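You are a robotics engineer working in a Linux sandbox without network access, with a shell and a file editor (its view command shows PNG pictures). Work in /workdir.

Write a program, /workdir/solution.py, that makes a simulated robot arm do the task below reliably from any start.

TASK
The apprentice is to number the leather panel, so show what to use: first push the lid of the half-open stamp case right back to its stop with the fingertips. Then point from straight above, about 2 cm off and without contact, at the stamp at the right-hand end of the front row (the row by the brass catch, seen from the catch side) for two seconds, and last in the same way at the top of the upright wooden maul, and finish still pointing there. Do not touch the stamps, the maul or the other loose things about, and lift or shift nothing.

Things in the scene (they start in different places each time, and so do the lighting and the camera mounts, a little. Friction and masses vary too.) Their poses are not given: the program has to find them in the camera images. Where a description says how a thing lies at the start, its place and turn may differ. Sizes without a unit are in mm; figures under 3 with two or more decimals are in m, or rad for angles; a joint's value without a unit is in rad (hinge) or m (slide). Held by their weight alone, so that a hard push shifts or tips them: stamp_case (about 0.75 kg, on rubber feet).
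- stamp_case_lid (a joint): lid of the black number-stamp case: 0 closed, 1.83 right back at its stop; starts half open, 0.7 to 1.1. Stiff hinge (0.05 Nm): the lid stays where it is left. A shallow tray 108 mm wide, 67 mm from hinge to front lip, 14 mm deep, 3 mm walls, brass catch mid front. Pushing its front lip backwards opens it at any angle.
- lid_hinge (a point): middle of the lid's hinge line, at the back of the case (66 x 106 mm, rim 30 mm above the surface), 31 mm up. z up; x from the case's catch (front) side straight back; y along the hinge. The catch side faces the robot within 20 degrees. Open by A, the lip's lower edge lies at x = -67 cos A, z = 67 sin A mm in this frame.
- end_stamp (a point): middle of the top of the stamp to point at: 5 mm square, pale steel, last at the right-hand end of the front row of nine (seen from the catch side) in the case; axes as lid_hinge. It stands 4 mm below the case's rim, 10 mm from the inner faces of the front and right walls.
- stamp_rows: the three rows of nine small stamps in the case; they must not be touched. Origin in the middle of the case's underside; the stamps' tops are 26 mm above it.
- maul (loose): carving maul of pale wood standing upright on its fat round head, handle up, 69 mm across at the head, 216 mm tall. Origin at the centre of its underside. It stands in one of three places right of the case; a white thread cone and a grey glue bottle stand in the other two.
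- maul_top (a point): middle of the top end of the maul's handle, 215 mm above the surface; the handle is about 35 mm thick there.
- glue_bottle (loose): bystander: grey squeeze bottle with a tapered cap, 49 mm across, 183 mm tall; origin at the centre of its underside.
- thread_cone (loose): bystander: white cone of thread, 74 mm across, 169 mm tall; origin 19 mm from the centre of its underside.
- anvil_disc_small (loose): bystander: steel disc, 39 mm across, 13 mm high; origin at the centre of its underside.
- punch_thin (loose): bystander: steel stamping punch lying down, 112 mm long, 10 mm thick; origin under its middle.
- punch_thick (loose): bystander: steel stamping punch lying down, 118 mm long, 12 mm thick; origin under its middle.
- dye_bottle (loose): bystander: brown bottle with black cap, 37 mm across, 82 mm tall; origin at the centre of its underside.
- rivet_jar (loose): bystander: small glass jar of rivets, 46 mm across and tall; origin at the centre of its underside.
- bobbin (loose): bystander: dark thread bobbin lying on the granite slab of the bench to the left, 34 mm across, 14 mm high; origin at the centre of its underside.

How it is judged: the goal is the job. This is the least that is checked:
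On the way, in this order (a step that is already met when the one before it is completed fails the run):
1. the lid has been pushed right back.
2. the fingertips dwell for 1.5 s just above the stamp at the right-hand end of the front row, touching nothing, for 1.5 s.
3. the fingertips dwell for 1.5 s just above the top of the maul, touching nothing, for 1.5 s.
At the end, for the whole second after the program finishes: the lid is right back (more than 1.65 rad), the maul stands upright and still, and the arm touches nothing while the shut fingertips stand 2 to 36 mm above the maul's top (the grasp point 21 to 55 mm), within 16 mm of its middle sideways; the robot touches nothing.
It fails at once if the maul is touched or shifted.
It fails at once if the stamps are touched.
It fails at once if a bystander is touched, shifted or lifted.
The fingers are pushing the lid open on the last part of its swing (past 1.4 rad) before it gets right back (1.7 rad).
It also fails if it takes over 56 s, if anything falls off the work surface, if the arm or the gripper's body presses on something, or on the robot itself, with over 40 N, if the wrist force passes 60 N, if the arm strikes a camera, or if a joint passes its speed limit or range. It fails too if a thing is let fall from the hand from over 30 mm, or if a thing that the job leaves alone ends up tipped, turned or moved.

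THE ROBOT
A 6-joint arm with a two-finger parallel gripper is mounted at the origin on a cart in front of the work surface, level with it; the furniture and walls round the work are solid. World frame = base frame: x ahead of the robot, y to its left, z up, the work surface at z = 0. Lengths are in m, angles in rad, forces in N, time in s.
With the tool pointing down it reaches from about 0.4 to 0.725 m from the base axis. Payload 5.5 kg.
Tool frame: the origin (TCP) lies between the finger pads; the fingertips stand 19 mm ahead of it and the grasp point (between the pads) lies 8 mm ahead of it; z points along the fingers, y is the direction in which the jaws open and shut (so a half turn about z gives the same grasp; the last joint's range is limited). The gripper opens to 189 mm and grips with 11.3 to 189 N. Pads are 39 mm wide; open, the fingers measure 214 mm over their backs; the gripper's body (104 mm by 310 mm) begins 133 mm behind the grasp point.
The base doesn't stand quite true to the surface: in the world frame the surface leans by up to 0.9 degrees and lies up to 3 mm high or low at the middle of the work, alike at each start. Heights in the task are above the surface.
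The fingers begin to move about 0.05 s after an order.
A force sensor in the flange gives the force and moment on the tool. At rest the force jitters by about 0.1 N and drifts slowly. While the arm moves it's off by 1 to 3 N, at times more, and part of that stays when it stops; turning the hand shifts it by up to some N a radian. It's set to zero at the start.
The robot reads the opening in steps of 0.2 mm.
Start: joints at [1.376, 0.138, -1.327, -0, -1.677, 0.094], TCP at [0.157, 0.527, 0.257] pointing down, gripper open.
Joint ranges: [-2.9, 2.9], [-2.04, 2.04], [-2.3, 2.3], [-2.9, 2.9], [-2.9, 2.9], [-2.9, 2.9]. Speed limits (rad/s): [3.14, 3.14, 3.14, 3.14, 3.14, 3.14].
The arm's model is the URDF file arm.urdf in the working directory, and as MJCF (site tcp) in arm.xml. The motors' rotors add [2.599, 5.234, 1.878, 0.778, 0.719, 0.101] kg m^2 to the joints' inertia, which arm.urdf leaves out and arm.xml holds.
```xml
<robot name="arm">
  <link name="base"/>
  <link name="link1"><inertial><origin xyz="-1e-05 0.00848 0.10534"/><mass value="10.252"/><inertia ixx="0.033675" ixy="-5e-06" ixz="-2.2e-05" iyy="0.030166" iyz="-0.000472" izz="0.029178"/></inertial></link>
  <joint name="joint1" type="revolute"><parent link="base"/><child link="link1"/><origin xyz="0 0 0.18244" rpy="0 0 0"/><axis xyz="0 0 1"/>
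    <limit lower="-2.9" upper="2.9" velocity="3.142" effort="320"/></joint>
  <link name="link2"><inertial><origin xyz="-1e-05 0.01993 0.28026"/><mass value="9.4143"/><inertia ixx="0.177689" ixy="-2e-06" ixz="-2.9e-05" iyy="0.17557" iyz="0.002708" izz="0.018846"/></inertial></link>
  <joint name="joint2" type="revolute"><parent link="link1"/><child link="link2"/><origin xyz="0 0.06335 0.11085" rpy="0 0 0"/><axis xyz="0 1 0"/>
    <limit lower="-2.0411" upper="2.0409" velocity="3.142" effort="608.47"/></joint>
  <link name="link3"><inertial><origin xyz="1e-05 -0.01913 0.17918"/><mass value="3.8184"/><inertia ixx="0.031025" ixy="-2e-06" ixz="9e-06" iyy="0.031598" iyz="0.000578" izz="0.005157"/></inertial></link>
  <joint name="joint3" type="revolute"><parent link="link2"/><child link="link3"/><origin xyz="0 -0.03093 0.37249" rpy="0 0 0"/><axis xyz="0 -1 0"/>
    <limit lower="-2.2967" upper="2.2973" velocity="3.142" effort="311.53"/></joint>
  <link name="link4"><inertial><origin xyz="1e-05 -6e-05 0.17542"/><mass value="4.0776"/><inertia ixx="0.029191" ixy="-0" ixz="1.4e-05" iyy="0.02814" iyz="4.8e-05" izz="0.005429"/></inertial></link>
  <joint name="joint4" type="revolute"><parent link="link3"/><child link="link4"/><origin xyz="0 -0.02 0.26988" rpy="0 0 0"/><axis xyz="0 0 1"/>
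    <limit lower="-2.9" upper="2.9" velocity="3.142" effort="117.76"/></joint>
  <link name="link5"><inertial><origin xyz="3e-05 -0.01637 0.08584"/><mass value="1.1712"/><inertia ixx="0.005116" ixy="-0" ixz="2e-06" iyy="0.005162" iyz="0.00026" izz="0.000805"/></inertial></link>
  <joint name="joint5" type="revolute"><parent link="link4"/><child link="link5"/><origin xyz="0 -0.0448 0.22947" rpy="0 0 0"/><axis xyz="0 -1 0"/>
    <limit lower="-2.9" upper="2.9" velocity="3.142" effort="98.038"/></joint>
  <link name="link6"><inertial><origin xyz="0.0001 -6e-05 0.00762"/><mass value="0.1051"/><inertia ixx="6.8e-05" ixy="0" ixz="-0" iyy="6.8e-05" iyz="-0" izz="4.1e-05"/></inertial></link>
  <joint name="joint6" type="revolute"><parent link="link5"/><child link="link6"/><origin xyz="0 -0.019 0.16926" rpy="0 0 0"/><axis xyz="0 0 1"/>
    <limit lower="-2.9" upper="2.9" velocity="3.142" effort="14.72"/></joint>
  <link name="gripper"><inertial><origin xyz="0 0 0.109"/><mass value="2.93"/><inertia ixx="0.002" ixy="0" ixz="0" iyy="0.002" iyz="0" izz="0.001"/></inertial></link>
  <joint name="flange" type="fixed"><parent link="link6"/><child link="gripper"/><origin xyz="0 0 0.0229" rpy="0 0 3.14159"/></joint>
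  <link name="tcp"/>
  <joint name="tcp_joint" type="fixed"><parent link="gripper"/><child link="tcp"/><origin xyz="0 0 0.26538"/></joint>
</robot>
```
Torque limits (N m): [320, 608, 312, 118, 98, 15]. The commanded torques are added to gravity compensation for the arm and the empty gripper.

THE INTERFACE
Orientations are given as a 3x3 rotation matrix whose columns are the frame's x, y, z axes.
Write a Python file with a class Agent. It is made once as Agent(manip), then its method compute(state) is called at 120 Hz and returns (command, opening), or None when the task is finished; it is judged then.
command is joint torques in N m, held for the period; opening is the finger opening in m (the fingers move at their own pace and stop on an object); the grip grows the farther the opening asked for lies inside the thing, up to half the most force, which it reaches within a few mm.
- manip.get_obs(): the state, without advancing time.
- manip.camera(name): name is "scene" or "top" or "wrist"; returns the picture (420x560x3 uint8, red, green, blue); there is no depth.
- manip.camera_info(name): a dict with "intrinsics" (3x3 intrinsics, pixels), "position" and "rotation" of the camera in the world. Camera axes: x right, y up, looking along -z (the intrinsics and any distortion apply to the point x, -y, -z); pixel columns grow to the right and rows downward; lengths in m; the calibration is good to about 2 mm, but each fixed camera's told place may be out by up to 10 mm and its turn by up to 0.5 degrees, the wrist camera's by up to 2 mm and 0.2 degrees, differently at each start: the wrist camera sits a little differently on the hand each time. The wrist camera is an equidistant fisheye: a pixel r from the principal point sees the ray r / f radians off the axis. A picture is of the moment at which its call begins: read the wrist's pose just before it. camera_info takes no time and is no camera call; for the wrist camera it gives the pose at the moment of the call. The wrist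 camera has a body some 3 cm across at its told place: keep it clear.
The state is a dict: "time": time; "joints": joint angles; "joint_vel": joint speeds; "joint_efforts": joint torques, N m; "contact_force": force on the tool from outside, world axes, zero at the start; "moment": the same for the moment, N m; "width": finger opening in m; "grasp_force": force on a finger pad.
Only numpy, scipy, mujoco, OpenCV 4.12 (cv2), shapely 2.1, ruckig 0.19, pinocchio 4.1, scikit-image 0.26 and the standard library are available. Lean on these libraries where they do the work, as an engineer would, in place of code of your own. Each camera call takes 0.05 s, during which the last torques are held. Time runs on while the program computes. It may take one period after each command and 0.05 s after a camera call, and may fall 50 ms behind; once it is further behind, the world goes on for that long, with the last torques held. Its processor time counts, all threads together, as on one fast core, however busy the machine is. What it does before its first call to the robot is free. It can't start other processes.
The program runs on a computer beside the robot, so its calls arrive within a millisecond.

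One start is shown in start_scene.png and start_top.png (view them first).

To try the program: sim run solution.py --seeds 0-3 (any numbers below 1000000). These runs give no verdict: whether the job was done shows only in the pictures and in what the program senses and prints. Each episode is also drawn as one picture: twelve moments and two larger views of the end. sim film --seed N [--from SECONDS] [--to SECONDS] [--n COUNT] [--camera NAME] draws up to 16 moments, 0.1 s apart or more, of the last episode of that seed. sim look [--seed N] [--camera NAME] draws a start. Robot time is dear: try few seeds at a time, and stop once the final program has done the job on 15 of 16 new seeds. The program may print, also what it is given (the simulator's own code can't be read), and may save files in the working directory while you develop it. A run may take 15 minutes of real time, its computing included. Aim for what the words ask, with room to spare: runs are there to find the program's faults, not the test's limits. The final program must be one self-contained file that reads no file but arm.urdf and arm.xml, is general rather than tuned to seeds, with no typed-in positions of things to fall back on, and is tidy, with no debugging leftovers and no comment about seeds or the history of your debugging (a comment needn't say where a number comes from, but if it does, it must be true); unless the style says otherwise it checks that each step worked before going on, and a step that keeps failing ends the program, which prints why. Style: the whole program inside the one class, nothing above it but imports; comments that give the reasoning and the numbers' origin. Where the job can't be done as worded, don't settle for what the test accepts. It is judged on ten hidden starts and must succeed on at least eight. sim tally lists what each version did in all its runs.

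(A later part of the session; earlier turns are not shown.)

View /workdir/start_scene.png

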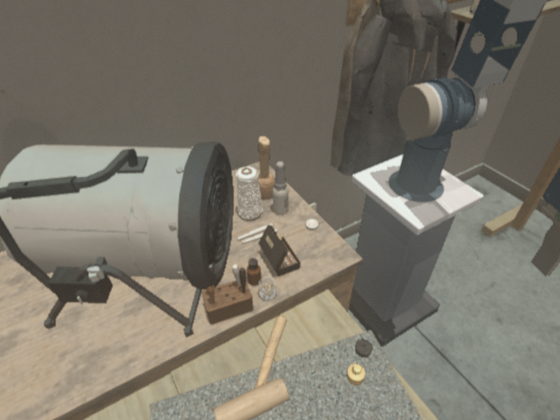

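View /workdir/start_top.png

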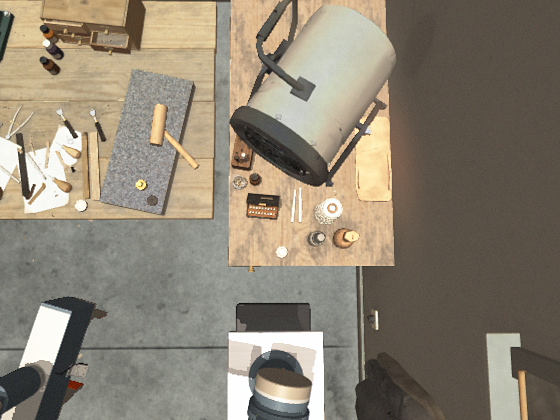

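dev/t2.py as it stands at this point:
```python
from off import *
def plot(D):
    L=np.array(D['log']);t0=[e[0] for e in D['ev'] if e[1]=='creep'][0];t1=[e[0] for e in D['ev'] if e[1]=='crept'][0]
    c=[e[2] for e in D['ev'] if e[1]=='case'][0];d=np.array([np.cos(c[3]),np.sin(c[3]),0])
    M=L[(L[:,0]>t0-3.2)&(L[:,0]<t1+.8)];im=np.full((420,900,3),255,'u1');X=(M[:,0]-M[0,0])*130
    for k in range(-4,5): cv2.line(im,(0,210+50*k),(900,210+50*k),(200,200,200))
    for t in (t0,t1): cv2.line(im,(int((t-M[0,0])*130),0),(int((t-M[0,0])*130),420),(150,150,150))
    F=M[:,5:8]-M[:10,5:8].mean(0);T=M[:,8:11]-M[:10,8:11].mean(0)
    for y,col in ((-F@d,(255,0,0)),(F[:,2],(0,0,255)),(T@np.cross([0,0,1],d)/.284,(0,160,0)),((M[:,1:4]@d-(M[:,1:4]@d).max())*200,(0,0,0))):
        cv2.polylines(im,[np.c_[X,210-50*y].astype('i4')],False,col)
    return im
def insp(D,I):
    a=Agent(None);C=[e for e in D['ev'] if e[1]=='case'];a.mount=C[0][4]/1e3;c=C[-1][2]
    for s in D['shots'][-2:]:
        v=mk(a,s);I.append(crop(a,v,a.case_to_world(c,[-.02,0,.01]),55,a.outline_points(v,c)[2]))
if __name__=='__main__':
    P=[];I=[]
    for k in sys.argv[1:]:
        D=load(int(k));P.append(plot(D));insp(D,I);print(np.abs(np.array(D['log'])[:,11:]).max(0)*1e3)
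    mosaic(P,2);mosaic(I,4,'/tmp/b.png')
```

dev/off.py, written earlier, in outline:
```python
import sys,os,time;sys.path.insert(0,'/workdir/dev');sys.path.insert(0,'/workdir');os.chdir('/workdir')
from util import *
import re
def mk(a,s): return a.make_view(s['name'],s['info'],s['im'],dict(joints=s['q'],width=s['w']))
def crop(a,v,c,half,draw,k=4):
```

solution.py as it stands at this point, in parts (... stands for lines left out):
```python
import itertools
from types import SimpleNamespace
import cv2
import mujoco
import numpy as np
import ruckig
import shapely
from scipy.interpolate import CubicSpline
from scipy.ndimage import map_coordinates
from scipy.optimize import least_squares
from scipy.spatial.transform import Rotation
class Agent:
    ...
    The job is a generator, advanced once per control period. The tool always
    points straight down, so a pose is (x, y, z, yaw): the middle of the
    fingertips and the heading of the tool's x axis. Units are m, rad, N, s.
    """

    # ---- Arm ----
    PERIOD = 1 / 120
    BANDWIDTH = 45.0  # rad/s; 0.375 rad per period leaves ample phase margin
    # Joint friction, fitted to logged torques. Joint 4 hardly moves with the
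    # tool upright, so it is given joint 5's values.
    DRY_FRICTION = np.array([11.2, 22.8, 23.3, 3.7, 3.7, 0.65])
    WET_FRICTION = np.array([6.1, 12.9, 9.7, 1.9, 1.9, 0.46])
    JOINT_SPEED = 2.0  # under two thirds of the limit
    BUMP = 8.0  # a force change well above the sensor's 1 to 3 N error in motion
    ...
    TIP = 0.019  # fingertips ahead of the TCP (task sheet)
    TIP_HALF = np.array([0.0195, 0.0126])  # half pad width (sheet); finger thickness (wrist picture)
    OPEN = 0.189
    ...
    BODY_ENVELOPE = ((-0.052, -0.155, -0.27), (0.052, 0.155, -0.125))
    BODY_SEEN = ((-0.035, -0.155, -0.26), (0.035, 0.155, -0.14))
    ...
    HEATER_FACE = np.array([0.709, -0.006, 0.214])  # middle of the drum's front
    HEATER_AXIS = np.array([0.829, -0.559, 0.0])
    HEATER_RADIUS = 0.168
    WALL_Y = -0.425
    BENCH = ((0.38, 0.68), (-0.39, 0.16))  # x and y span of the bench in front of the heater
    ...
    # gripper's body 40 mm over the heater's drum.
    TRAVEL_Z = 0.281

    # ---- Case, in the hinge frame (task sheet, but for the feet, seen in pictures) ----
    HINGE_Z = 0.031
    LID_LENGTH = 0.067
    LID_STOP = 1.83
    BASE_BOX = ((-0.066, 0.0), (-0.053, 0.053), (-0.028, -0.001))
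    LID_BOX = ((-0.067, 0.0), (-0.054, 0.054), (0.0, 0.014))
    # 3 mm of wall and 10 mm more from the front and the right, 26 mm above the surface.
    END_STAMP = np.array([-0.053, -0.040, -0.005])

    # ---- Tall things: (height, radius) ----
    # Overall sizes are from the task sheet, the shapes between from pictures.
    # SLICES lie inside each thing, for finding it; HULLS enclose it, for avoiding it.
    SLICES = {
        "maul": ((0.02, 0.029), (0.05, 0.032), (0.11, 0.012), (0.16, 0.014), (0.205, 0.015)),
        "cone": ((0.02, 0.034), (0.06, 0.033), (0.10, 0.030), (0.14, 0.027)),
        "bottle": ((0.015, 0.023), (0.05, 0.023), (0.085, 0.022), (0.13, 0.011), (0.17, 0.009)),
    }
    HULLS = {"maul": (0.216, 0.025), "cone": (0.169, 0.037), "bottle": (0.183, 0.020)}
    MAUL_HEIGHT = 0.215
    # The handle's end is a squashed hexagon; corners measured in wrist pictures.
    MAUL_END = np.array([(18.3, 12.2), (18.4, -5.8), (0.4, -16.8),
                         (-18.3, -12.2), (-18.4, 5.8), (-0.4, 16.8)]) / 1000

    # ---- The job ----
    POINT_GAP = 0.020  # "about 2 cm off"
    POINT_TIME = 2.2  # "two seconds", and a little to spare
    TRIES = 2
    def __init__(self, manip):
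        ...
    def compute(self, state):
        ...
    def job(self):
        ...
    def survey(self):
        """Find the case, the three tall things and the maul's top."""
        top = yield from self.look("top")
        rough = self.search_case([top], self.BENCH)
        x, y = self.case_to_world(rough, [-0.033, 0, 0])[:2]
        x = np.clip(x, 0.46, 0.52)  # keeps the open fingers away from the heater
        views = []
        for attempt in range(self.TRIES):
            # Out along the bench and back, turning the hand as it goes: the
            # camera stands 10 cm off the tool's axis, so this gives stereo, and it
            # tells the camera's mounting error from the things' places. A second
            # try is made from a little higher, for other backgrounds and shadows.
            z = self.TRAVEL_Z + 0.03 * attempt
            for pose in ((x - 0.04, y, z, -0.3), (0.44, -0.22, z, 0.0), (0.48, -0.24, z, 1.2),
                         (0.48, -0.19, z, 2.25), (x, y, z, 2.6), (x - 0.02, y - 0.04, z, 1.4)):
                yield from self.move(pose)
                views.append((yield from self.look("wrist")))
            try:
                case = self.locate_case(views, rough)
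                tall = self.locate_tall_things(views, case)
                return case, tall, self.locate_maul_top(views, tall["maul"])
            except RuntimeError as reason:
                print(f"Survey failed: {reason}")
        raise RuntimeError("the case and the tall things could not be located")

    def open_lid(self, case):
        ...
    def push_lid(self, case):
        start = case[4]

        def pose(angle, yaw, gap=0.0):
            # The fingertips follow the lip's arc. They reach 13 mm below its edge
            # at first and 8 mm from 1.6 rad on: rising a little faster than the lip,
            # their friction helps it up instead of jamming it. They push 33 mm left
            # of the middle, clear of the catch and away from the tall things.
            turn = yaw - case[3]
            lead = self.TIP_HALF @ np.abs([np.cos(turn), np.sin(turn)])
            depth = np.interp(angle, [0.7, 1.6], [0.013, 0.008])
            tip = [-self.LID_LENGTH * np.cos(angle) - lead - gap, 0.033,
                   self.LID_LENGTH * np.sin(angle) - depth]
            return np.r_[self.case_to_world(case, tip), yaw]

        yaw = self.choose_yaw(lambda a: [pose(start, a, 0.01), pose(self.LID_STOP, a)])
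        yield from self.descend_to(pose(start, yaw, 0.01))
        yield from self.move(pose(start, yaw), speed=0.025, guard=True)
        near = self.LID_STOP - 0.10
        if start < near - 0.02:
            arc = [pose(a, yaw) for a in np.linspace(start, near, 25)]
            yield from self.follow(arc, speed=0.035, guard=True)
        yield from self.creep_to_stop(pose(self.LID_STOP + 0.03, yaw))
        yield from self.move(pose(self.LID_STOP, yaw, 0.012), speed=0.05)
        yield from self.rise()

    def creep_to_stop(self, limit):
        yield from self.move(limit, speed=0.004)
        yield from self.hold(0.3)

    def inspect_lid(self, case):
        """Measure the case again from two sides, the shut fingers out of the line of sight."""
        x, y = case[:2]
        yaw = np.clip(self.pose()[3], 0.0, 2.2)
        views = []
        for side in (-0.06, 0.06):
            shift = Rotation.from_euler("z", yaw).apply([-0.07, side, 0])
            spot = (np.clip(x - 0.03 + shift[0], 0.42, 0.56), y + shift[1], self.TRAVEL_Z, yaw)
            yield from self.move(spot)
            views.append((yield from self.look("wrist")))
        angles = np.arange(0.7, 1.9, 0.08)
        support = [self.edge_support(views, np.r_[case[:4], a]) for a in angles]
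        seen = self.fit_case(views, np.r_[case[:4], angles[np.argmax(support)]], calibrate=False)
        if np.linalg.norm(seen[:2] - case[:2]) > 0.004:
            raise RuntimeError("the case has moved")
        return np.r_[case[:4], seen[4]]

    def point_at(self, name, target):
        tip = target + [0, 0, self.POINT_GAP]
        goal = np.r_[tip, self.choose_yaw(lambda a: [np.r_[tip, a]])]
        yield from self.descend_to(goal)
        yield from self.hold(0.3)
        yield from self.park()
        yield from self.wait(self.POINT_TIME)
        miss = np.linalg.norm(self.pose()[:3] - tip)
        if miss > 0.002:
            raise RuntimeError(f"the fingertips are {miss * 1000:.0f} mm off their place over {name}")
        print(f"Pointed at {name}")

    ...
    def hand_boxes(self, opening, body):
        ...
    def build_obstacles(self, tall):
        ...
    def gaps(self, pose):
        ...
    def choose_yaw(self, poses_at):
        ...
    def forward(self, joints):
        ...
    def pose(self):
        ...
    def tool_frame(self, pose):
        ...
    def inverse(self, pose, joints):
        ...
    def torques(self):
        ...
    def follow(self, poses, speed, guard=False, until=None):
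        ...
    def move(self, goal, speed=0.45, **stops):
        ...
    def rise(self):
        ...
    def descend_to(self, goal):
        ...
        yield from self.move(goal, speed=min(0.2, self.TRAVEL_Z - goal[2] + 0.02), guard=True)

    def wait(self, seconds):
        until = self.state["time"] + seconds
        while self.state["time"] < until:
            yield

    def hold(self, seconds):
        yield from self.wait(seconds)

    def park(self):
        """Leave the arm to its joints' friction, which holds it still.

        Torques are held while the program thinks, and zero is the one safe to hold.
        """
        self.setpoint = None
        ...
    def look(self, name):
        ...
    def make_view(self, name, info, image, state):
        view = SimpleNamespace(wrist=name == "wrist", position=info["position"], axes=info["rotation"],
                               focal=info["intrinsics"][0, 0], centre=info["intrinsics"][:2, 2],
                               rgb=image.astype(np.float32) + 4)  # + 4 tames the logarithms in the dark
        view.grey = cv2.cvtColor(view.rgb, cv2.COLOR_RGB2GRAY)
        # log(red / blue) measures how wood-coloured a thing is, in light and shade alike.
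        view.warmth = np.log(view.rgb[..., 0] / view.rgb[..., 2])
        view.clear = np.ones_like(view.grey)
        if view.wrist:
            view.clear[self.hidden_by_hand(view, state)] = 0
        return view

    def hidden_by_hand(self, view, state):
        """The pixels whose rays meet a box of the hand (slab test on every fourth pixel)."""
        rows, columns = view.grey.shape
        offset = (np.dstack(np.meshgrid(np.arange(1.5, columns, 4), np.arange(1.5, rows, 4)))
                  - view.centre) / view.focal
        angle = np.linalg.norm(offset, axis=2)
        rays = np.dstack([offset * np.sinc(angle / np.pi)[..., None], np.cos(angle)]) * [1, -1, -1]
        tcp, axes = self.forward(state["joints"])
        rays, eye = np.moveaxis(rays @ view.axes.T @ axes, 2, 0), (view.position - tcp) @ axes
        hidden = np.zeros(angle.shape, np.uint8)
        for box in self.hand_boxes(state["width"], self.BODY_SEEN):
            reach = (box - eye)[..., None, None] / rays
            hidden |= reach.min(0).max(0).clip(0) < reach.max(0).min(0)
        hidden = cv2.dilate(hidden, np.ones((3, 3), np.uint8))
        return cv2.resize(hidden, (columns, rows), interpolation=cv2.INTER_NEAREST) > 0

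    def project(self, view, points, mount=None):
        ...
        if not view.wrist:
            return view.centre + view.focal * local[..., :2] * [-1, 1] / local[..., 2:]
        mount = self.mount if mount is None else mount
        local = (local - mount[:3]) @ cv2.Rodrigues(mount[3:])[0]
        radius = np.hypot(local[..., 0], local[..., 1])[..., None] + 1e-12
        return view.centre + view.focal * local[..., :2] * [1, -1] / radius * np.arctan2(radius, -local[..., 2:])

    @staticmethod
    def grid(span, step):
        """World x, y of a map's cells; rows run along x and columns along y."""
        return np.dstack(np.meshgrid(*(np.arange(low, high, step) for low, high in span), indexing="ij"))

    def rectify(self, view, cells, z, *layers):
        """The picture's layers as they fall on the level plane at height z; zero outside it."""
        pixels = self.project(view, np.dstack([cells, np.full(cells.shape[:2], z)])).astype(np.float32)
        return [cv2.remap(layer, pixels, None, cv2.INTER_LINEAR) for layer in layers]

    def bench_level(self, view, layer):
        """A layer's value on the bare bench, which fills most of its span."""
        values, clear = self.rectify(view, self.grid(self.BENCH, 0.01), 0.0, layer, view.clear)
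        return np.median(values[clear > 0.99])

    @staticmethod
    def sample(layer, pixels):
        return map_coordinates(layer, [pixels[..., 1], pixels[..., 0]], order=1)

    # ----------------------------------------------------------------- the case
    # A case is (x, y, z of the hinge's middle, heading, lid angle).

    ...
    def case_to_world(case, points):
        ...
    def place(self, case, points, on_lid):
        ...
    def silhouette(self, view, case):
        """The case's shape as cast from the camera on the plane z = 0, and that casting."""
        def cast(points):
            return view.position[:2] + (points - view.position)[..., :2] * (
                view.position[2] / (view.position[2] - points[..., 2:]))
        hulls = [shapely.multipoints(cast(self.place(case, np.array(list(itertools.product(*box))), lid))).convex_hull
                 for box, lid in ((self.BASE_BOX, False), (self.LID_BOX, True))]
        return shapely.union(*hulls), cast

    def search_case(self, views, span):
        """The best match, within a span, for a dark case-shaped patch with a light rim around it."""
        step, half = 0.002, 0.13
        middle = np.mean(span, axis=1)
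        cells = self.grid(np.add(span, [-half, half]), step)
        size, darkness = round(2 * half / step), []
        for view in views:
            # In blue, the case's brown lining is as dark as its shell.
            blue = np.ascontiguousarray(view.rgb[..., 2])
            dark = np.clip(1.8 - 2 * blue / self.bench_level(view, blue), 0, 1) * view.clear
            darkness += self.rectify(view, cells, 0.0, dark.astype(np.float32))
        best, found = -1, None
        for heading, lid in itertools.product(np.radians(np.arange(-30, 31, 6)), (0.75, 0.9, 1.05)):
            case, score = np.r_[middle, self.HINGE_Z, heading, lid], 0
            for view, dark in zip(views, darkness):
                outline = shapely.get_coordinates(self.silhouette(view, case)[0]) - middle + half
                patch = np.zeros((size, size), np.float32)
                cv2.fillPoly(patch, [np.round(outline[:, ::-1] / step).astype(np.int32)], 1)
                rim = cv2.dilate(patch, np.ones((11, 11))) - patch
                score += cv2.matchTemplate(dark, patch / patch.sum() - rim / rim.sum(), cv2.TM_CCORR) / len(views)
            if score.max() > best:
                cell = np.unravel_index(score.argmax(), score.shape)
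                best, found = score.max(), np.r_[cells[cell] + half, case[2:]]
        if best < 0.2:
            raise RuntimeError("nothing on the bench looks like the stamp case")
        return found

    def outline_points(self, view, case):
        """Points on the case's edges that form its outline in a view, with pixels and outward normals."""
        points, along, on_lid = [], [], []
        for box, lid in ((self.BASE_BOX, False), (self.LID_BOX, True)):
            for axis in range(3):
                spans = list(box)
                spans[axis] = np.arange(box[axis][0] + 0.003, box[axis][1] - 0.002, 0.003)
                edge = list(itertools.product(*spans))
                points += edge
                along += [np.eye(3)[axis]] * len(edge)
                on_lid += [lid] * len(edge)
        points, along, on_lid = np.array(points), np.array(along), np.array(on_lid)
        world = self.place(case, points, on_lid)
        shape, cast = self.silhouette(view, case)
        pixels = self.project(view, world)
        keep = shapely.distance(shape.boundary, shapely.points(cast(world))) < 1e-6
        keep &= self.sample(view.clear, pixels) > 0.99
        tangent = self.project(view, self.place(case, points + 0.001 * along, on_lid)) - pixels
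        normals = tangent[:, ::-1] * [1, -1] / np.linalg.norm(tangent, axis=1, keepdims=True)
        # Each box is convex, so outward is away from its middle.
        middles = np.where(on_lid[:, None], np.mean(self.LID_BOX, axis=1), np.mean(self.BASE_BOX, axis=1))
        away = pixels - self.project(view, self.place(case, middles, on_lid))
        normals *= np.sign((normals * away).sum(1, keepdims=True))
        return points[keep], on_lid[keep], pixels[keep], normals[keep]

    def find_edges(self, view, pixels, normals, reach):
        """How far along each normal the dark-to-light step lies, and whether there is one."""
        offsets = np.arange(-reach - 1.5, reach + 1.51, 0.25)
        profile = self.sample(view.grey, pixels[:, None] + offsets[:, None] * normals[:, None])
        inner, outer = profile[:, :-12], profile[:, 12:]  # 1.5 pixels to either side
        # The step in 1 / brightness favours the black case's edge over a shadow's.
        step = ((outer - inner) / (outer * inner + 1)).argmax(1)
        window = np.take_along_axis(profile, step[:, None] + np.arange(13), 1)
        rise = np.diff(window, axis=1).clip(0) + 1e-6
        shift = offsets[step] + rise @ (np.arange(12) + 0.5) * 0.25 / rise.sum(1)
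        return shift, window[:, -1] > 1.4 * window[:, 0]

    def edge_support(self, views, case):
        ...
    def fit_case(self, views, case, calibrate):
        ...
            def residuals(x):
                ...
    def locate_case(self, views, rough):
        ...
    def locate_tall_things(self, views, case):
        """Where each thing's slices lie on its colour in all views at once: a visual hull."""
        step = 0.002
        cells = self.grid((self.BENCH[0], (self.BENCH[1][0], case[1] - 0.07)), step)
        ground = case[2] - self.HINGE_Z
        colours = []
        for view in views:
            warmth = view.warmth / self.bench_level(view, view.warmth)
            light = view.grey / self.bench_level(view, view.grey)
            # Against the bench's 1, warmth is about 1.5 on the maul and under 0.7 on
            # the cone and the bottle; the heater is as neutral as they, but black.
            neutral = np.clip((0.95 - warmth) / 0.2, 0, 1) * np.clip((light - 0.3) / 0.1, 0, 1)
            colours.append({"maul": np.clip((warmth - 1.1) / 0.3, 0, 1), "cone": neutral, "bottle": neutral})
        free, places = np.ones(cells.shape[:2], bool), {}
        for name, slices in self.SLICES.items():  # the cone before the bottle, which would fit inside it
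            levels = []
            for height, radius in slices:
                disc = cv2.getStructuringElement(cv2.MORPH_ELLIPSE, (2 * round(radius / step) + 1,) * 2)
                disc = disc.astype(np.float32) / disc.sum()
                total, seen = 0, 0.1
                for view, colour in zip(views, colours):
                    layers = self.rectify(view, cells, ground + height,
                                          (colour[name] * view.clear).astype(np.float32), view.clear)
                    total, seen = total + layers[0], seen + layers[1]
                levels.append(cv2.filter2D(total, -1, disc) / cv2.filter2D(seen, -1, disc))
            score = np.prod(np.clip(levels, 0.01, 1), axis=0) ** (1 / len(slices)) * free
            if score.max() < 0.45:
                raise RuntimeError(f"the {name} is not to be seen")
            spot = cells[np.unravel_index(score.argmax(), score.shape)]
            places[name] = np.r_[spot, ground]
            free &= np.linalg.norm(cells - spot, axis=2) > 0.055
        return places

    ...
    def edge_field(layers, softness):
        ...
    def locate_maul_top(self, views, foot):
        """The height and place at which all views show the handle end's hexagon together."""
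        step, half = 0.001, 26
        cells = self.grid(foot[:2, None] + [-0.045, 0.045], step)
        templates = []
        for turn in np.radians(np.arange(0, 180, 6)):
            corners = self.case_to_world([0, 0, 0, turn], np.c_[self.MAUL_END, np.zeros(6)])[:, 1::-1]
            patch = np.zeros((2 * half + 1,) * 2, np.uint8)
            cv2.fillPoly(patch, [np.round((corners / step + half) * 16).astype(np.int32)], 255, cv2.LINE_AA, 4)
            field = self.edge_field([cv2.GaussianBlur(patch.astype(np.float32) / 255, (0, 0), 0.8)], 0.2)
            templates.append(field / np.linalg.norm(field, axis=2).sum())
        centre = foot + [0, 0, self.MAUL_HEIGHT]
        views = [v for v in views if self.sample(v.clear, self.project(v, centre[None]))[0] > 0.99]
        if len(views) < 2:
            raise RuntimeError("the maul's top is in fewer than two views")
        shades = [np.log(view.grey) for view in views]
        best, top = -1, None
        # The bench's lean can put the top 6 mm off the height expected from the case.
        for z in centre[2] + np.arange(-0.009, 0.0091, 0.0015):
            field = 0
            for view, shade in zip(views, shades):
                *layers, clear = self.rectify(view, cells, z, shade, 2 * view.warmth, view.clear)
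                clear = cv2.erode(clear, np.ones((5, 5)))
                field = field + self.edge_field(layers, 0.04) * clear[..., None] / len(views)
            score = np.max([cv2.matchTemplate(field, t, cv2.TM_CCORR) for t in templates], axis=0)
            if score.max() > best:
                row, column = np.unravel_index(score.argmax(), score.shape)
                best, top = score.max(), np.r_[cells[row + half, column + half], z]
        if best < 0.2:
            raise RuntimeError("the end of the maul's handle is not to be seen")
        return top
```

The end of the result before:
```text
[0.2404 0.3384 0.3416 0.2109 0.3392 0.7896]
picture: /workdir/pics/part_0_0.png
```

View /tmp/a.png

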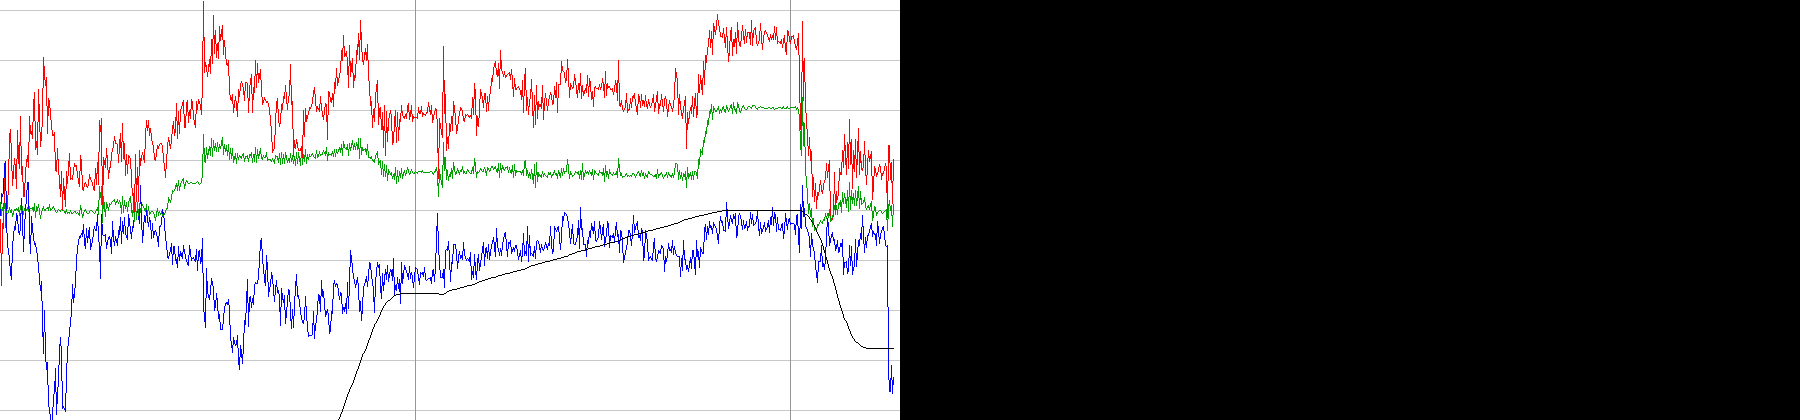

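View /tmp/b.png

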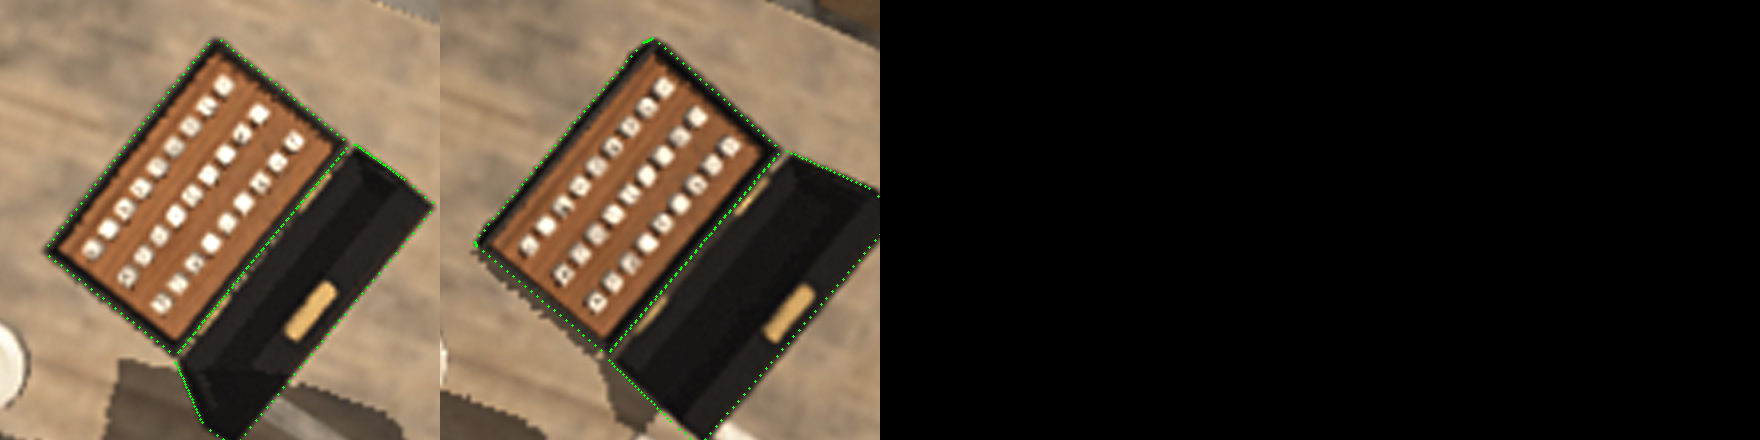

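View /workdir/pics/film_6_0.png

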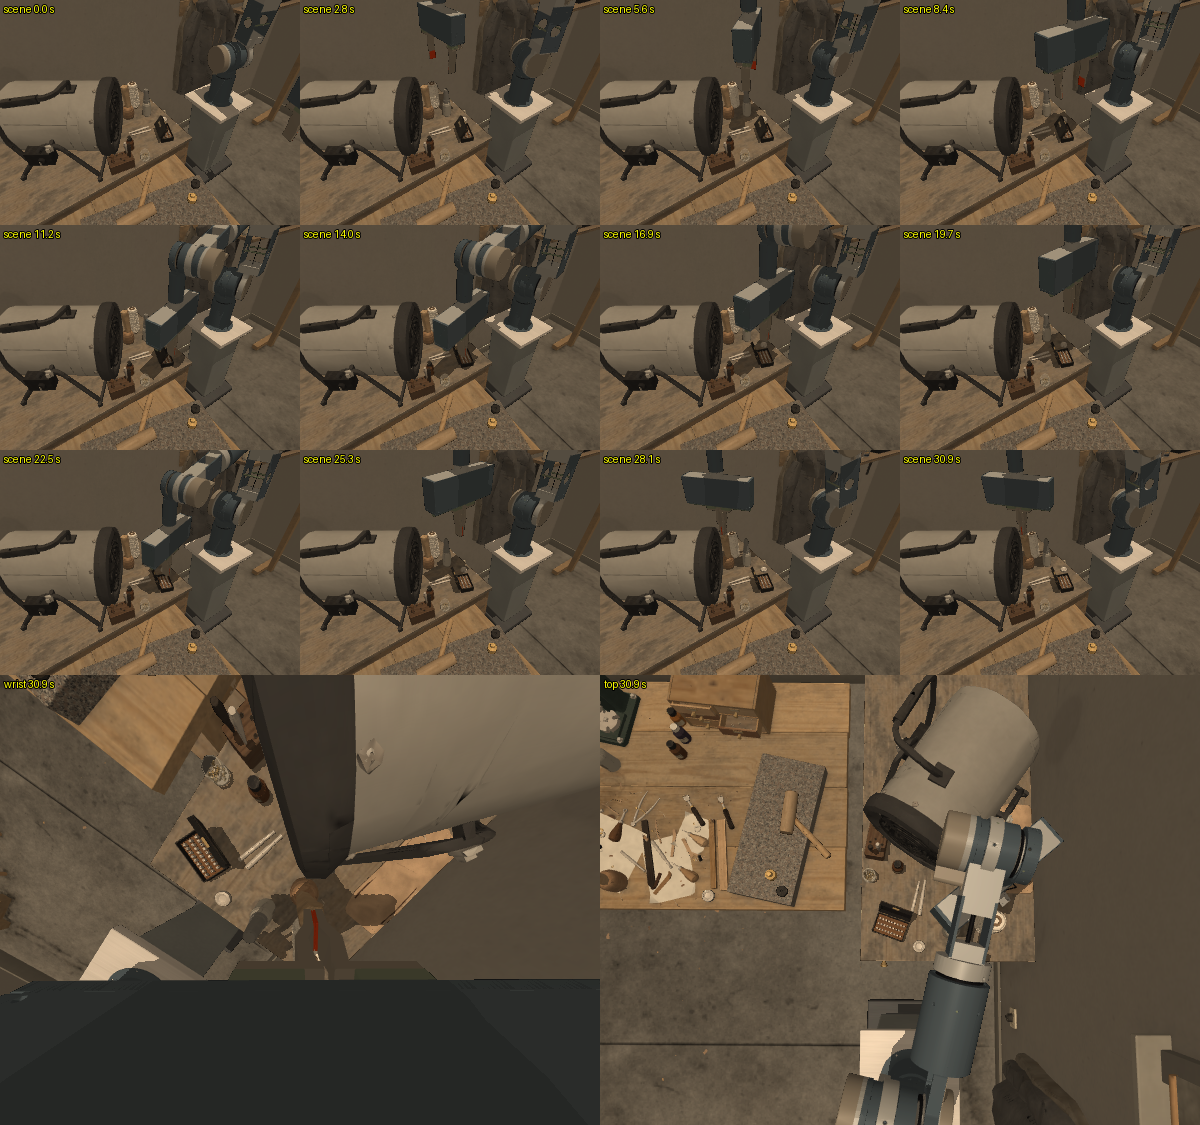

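```bash
cd /workdir; python - <<'E'
s=open('solution.py').read()
a=s.index('        yield from self.move(pose(start, yaw), speed=0.025');b=s.index('    def inspect_lid')
s=s[:a]+'''        free = yield from self.resting_moment()
        yield from self.move(pose(start, yaw), speed=0.025, guard=True)
        near = self.LID_STOP - 0.09  # 6 mm short, several times the error of the case's place
        if start < near - 0.02:
            arc = [pose(a, yaw) for a in np.linspace(start, near, 25)]
            yield from self.follow(arc, speed=0.035, guard=True)
        if not (yield from self.creep_to_stop(case, free, pose(self.LID_STOP + 0.06, yaw))):
            print("The lid's stop was not felt")
        yield from self.move(pose(self.LID_STOP, yaw, 0.012), speed=0.05)
        yield from self.rise()

    def resting_moment(self):
        yield from self.wait(0.1)
        moments = []
        for _ in range(20):
            moments.append(self.state["moment"])
            yield
        return np.mean(moments, axis=0)

    def creep_to_stop(self, case, free, limit):
        """Push on towards limit at 3 mm/s; return True on feeling the lid reach its stop.

        The hinge takes 0.05 Nm / 65 mm = 0.77 N, and at the stop the case tips at only
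        about 2 N. The force reading wanders by as much as that difference, but the
        moment, over the 284 mm from flange to fingertips, gives the push to 0.1 N.
        """
        hinge_axis = np.array([-np.sin(case[3]), np.cos(case[3]), 0])
        pushes = []

        def at_stop():
            pushes.append((self.state["moment"] - free) @ hinge_axis / 0.284)
            return len(pushes) > 20 and np.mean(pushes[-3:]) > max(np.median(pushes), 0.77) + 0.45

        return (yield from self.move(limit, speed=0.003, until=at_stop))

'''+s[b:]
s=s.replace("        yield from self.hold(0.3)\n","        yield from self.wait(0.3)\n").replace('''    def hold(self, seconds):
        yield from self.wait(seconds)

''','')
s=s.replace("shapely.union(*hulls), cast","shapely.union(*hulls), cast")
s=s.replace("        keep = shapely.distance(shape.boundary,","        shape = shape.buffer(0.002, join_style=\"mitre\").buffer(-0.002, join_style=\"mitre\")  # closes the slit at the hinge\n        keep = shapely.distance(shape.boundary,").replace("cast(world))) < 1e-6","cast(world))) < 1e-5")
s=s.replace("BASE_BOX = ((-0.066, 0.0)","BASE_BOX = ((-0.067, -0.001)").replace("LID_BOX = ((-0.067, 0.0)","LID_BOX = ((-0.067, -0.001)")
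open('solution.py','w').write(s)
E
cat solution.py dev/wrap.py > dev/w.py; sim run dev/w.py --seeds 11,20,25 ; python dev/t2.py -3 -2 -1
```

View /tmp/a.png

View /tmp/b.png

```text
seed 11: ran (31.25 s, 1.1 s of it while the program computed)
  peaks (forces smoothed over 0.04 s; joint_speed as a share of its limit): {'wrist_N': 6.65, 'joint_speed': 0.64}
  printed:
    7.2 case [ 0.4874  0.0162  0.0316 -0.3321  0.768 ] 0.99 [-0.5  1.4  0.2  0.3  1.3  0.5]
    7.2 maul [ 0.48   -0.148   0.0006] [ 0.486  -0.158   0.2141]
    7.2 yaw 110 gap 0.076
    16.3 short of limit mm 2.99 True
    19.6 case [ 0.4871  0.0164  0.0316 -0.3286  1.8609] 0.99 
    Lid seen at 1.86 rad
    19.6 yaw 110 gap 0.077
    Pointed at the end stamp
    25.6 yaw 65 gap 0.017
    Pointed at the maul
    29.9 end [ 0.486  -0.1579  0.2341  1.1349]
seed 20: ran (30.81 s, 1.07 s of it while the program computed)
  peaks (forces smoothed over 0.04 s; joint_speed as a share of its limit): {'wrist_N': 6.67, 'joint_speed': 0.64}
  printed:
    7.1 case [0.4845 0.0177 0.0322 0.0138 0.8683] 0.99 [ 0.3  1.2  0.  -1.3 -0.7 -0.6]
    7.1 maul [ 0.48   -0.228   0.0012] [ 0.483  -0.23    0.2147]
    7.1 yaw 105 gap 0.077
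    15.8 short of limit mm 3.4 True
    19.0 case [0.484  0.0179 0.0322 0.0189 1.8566] 0.95 
    Lid seen at 1.86 rad
    19.0 yaw 95 gap 0.03
    Pointed at the end stamp
    25.0 yaw 95 gap 0.017
    Pointed at the maul
    29.5 end [ 0.483  -0.2299  0.2347  1.658 ]
seed 25: ran (30.62 s, 1.1 s of it while the program computed)
  peaks (forces smoothed over 0.04 s; joint_speed as a share of its limit): {'wrist_N': 6.7, 'joint_speed': 0.64}
  printed:
    7.3 case [ 0.6013  0.0336  0.0313 -0.0931  0.7187] 0.95 [ 1.   0.4  0.  -0.3 -2.9 -2.9]
    7.3 maul [ 0.538  -0.15    0.0003] [ 0.534  -0.157   0.2153]
    7.3 yaw 135 gap 0.049
    16.4 short of limit mm 2.9 True
    19.6 case [ 0.6002  0.0335  0.0313 -0.095   1.6666] 0.9 
    Lid seen at 1.67 rad
    19.6 yaw 135 gap 0.049
    26.0 short of limit mm 2.88 True
    29.2 case [ 0.6003  0.0335  0.0313 -0.0951  1.6661] 0.9 
    Lid seen at 1.67 rad
    Stopped at 29.2 s: the lid does not go back to its stop
    29.2 end [ 0.56   -0.0582  0.281   2.2   ]
seed 11 drawn, picture: /workdir/pics/film_9_11.png
seed 20 drawn, picture: /workdir/pics/film_9_20.png
seed 25 drawn, picture: /workdir/pics/film_9_25.png
3 run
[0.2563 0.3416 0.3119 0.208  0.3073 0.7657]
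[0.2562 0.3376 0.3126 0.2089 0.2973 0.7649]
[0.2322 0.2771 0.2974 0.2074 0.4674 0.8524]
```

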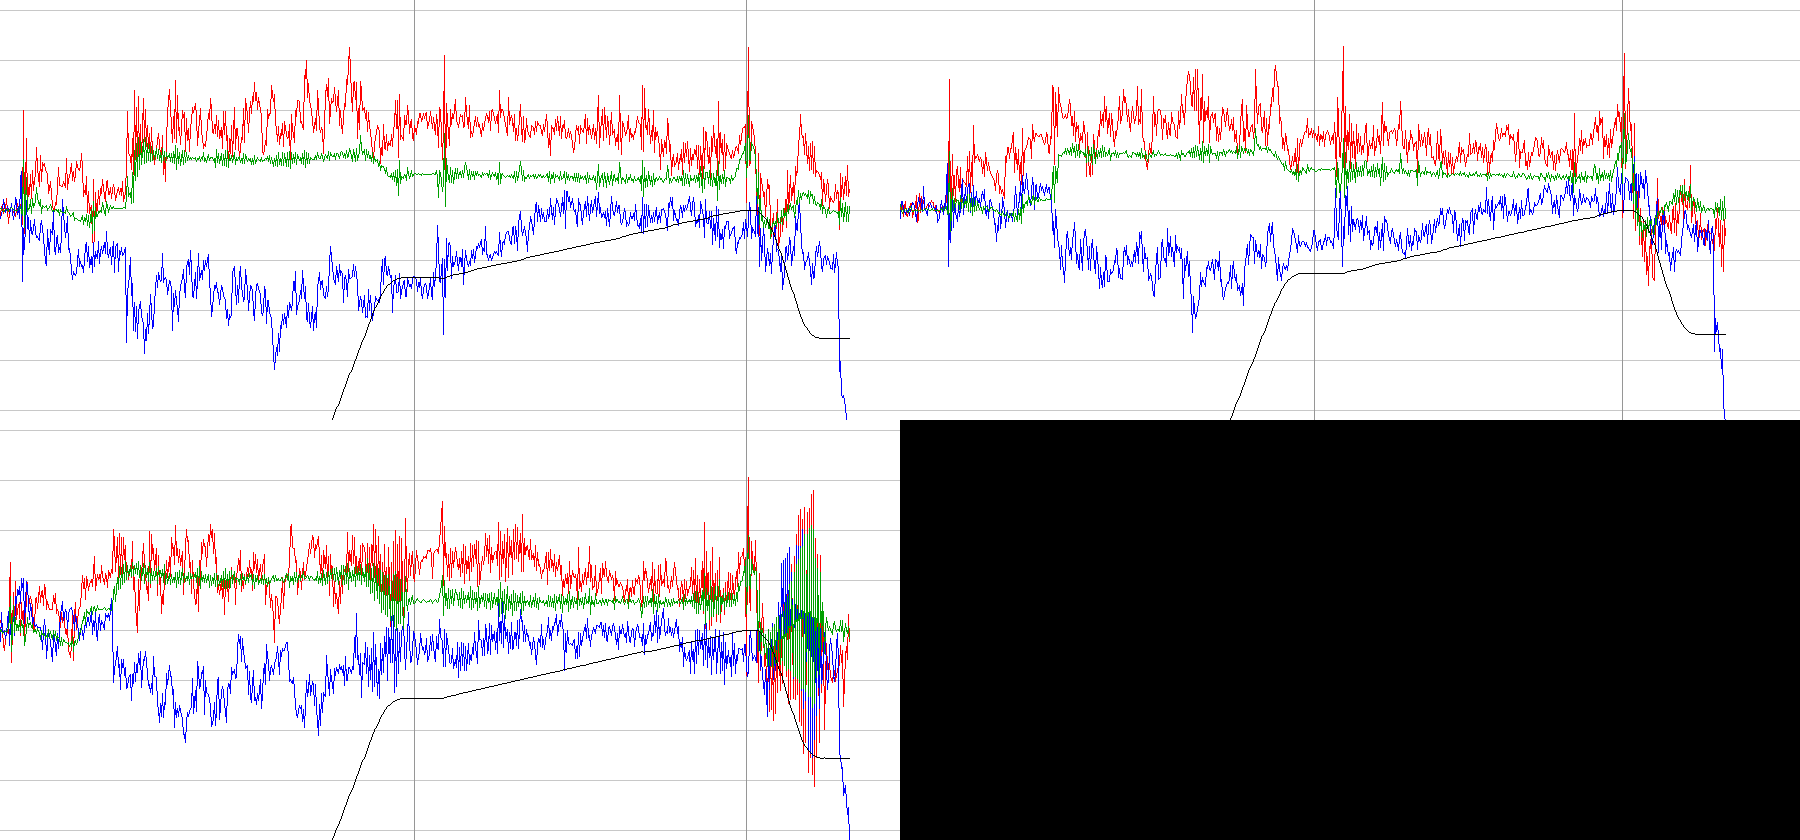

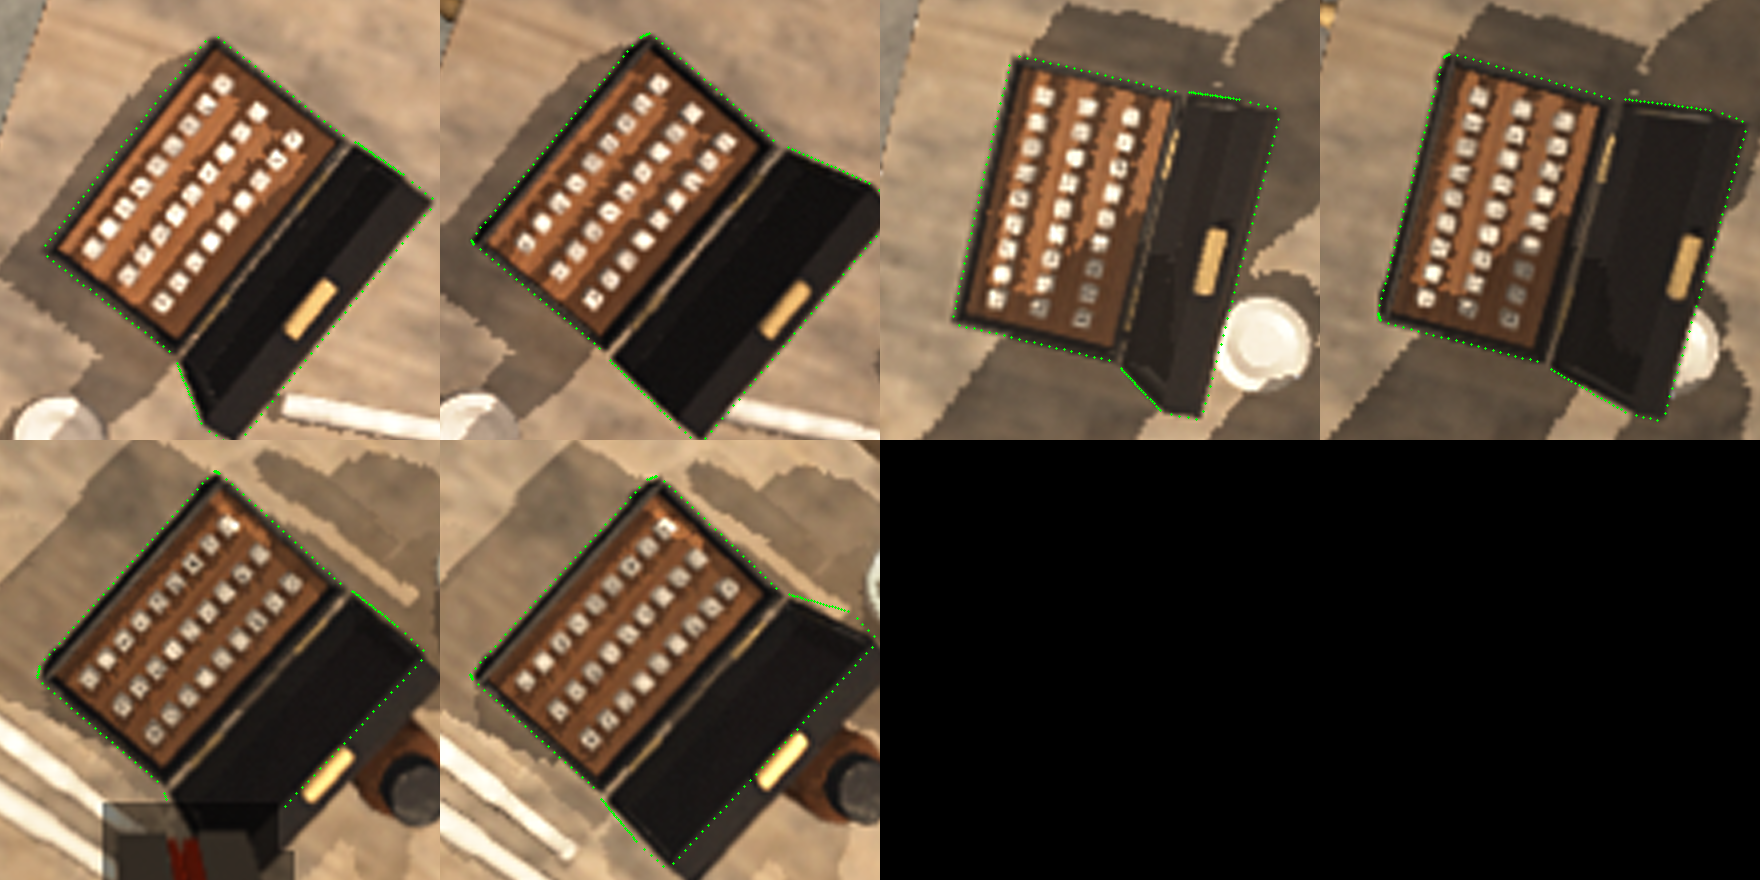

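```bash
cd /workdir; python - <<'E'
s=open('solution.py').read()
def rep(a,b):
    global s
    assert a in s,a
    s=s.replace(a,b)
rep("BANDWIDTH = 45.0  # rad/s; 0.375 rad per period leaves ample phase margin","BANDWIDTH = 35.0  # rad/s; tracks to a fraction of a mm, and much more makes the wrist ring")
rep("1.6 * w *","1.4 * w *")
a=s.index("        view = SimpleNamespace(");b=s.index("    def hidden_by_hand")
s=s[:a]+'''        view = SimpleNamespace(wrist=name == "wrist", position=info["position"], axes=info["rotation"],
                               focal=info["intrinsics"][0, 0], centre=info["intrinsics"][:2, 2],
                               clear=np.ones(image.shape[:2], np.float32))
        if view.wrist:
            view.clear[self.hidden_by_hand(view, state)] = 0
        rgb = image.astype(np.float32) + 4  # + 4 tames the logarithm in the dark
        # Warmth, log(red / blue), tells how wood-coloured a thing is, in light and shade alike.
        # Each layer is scaled so that the bare bench, which fills most of its span, reads 1.
        layers = (cv2.cvtColor(rgb, cv2.COLOR_RGB2GRAY), rgb[..., 2].copy(), np.log(rgb[..., 0] / rgb[..., 2]))
        clear, *bench = self.rectify(view, self.grid(self.BENCH, 0.01), 0.0, view.clear, *layers)
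        view.light, view.blue, view.warmth = (layer / np.median(values[clear > 0.99])
                                              for layer, values in zip(layers, bench))
        return view

'''+s[b:]
rep("view.grey.shape","view.clear.shape")
a=s.index("    def bench_level");b=s.index("    @staticmethod\n    def sample")
s=s[:a]+s[b:]
rep('''            blue = np.ascontiguousarray(view.rgb[..., 2])
            dark = np.clip(1.8 - 2 * blue / self.bench_level(view, blue), 0, 1) * view.clear
            darkness += self.rectify(view, cells, 0.0, dark.astype(np.float32))
''','''            darkness += self.rectify(view, cells, 0.0, np.clip(1.8 - 2 * view.blue, 0, 1) * view.clear)
''')
a=s.index("        profile = self.sample(view.grey");b=s.index("        window = np.take")
s=s[:a]+'''        line = pixels[:, None] + offsets[:, None] * normals[:, None]
        profile = self.sample(view.light, line) + 0.01
        inner, outer = profile[:, :-12], profile[:, 12:]  # 1.5 pixels to either side
        # The case's faces differ in shade, but all are dark and neutral; what lies
        # beyond its outline is light or, if it is bench in shadow, still warm.
        beyond = (outer > 0.55) | ((outer > 0.25) & (self.sample(view.warmth, line[:, 12:]) > 0.8))
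        # The step in 1 / brightness favours the black case's edge over a shadow's.
        strength = (1 / inner - 1 / outer) * beyond
        step = strength.argmax(1)
'''+s[b:]
rep("return shift, window[:, -1] > 1.4 * window[:, 0]","return shift, (strength.max(1) > 0) & (window[:, -1] > 1.4 * window[:, 0])")
rep('''            warmth = view.warmth / self.bench_level(view, view.warmth)
            light = view.grey / self.bench_level(view, view.grey)
''','')
rep("np.clip((0.95 - warmth) / 0.2, 0, 1) * np.clip((light - 0.3)","np.clip((0.95 - view.warmth) / 0.2, 0, 1) * np.clip((view.light - 0.3)")
rep("np.clip((warmth - 1.1)","np.clip((view.warmth - 1.1)")
rep('''self.rectify(view, cells, ground + height,
                                          (colour[name] * view.clear).astype(np.float32), view.clear)''',"self.rectify(view, cells, ground + height, colour[name] * view.clear, view.clear)")
rep("np.log(view.grey)","np.log(view.light)");rep("2 * view.warmth, view.clear","view.warmth, view.clear")
rep('''                return case, tall, self.locate_maul_top(views, tall["maul"])
''','''                maul_top = self.locate_maul_top(views, tall["maul"])
                tall["maul"][:2] = maul_top[:2]  # the handle leans, and its top is what the gripper could hit
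                return case, tall, maul_top
''')
rep('"bottle": (0.183, 0.020)','"bottle": (0.183, 0.025)')
open('solution.py','w').write(s)
E
sed -i "s/^def mk(a,s): return \(.*\)$/def mk(a,s): v=\1;v.rgb=s['im']+4.;return v/" dev/off.py
cat > dev/joint.py <<'E'
from off import *
a=Agent(None);M=[];X0=[]
for k,i in enumerate((4,5,6,7)):
    D=load(i);C=[e for e in D['ev'] if e[1]=='case'];a.mount=C[0][4]/1e3;c=C[0][2];X0.append(np.r_[c,a.mount])
    for s in D['shots'][1:9]:
        v=mk(a,s);op=s['w']<.1
        if np.linalg.norm(v.position[:2]-c[:2])>.2: continue
        cc=np.r_[c[:4],1.85 if op else c[4]];P,l,px,n=a.outline_points(v,cc);sh,f=a.find_edges(v,px,n,2)
        M.append((k,op,v,P[f],l[f],(px+sh[:,None]*n)[f],n[f]))
B=np.array([a.BASE_BOX,a.LID_BOX]);X0=np.array(X0)
def res(x):
    d=x[:12].reshape(2,3,2);tilt=Rotation.from_rotvec([x[12],x[13],0]);Y=x[15:].reshape(-1,11);R=[]
    for k,op,v,P,l,e,n in M:
        b=B[l.astype(int)];dd=d[l.astype(int)];P=P+(np.isclose(P[...,None],b)*dd).sum(2)
        c=np.r_[Y[k,:4],1.83 if op else Y[k,4]];W=tilt.apply(a.place(c,P,l)-c[:3])+c[:3]
        R.append(np.arcsinh(((a.project(v,W,Y[k,5:])-e)*n).sum(1)*2)/2+0*x[14])
    return np.r_[np.concatenate(R),x[:12]/.001,x[12:14]/.005,x[14],(Y[:,5:8]/.001).ravel(),(Y[:,8:]/.002).ravel(),(Y[:,2]-Y[:,2].mean())/.001]
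r=least_squares(res,np.r_[np.zeros(15),X0.ravel()],x_scale=.001);print((B+r.x[:12].reshape(2,3,2)).reshape(2,6)*1e3,r.x[12:15]);print(r.x[15:].reshape(-1,11));print(r.fun.std(),res(np.r_[np.zeros(15),X0.ravel()]).std())
E
python dev/joint.py
```

```text
[[-66.487   -1.1566 -52.6498  52.4773 -28.7881  -3.5035]
 [-67.0263  -1.507  -53.0875  53.2505   0.8141  14.7812]] [0.0015 0.0077 0.    ]
[[ 0.5116  0.0533  0.0326 -0.3384  1.0263  0.0001  0.0006  0.0001  0.001  -0.0014 -0.0005]
 [ 0.487   0.0164  0.0322 -0.3305  0.7626 -0.0005  0.001   0.0006  0.001   0.0012  0.0008]
 [ 0.484   0.0177  0.0329  0.0155  0.8633  0.0002  0.0003 -0.0004  0.0005 -0.001  -0.0009]
 [ 0.6008  0.0335  0.0323 -0.0934  0.7095  0.0011  0.0001  0.0002  0.0001 -0.0026 -0.002 ]]
0.26685447112682087 0.4038540762597579
```

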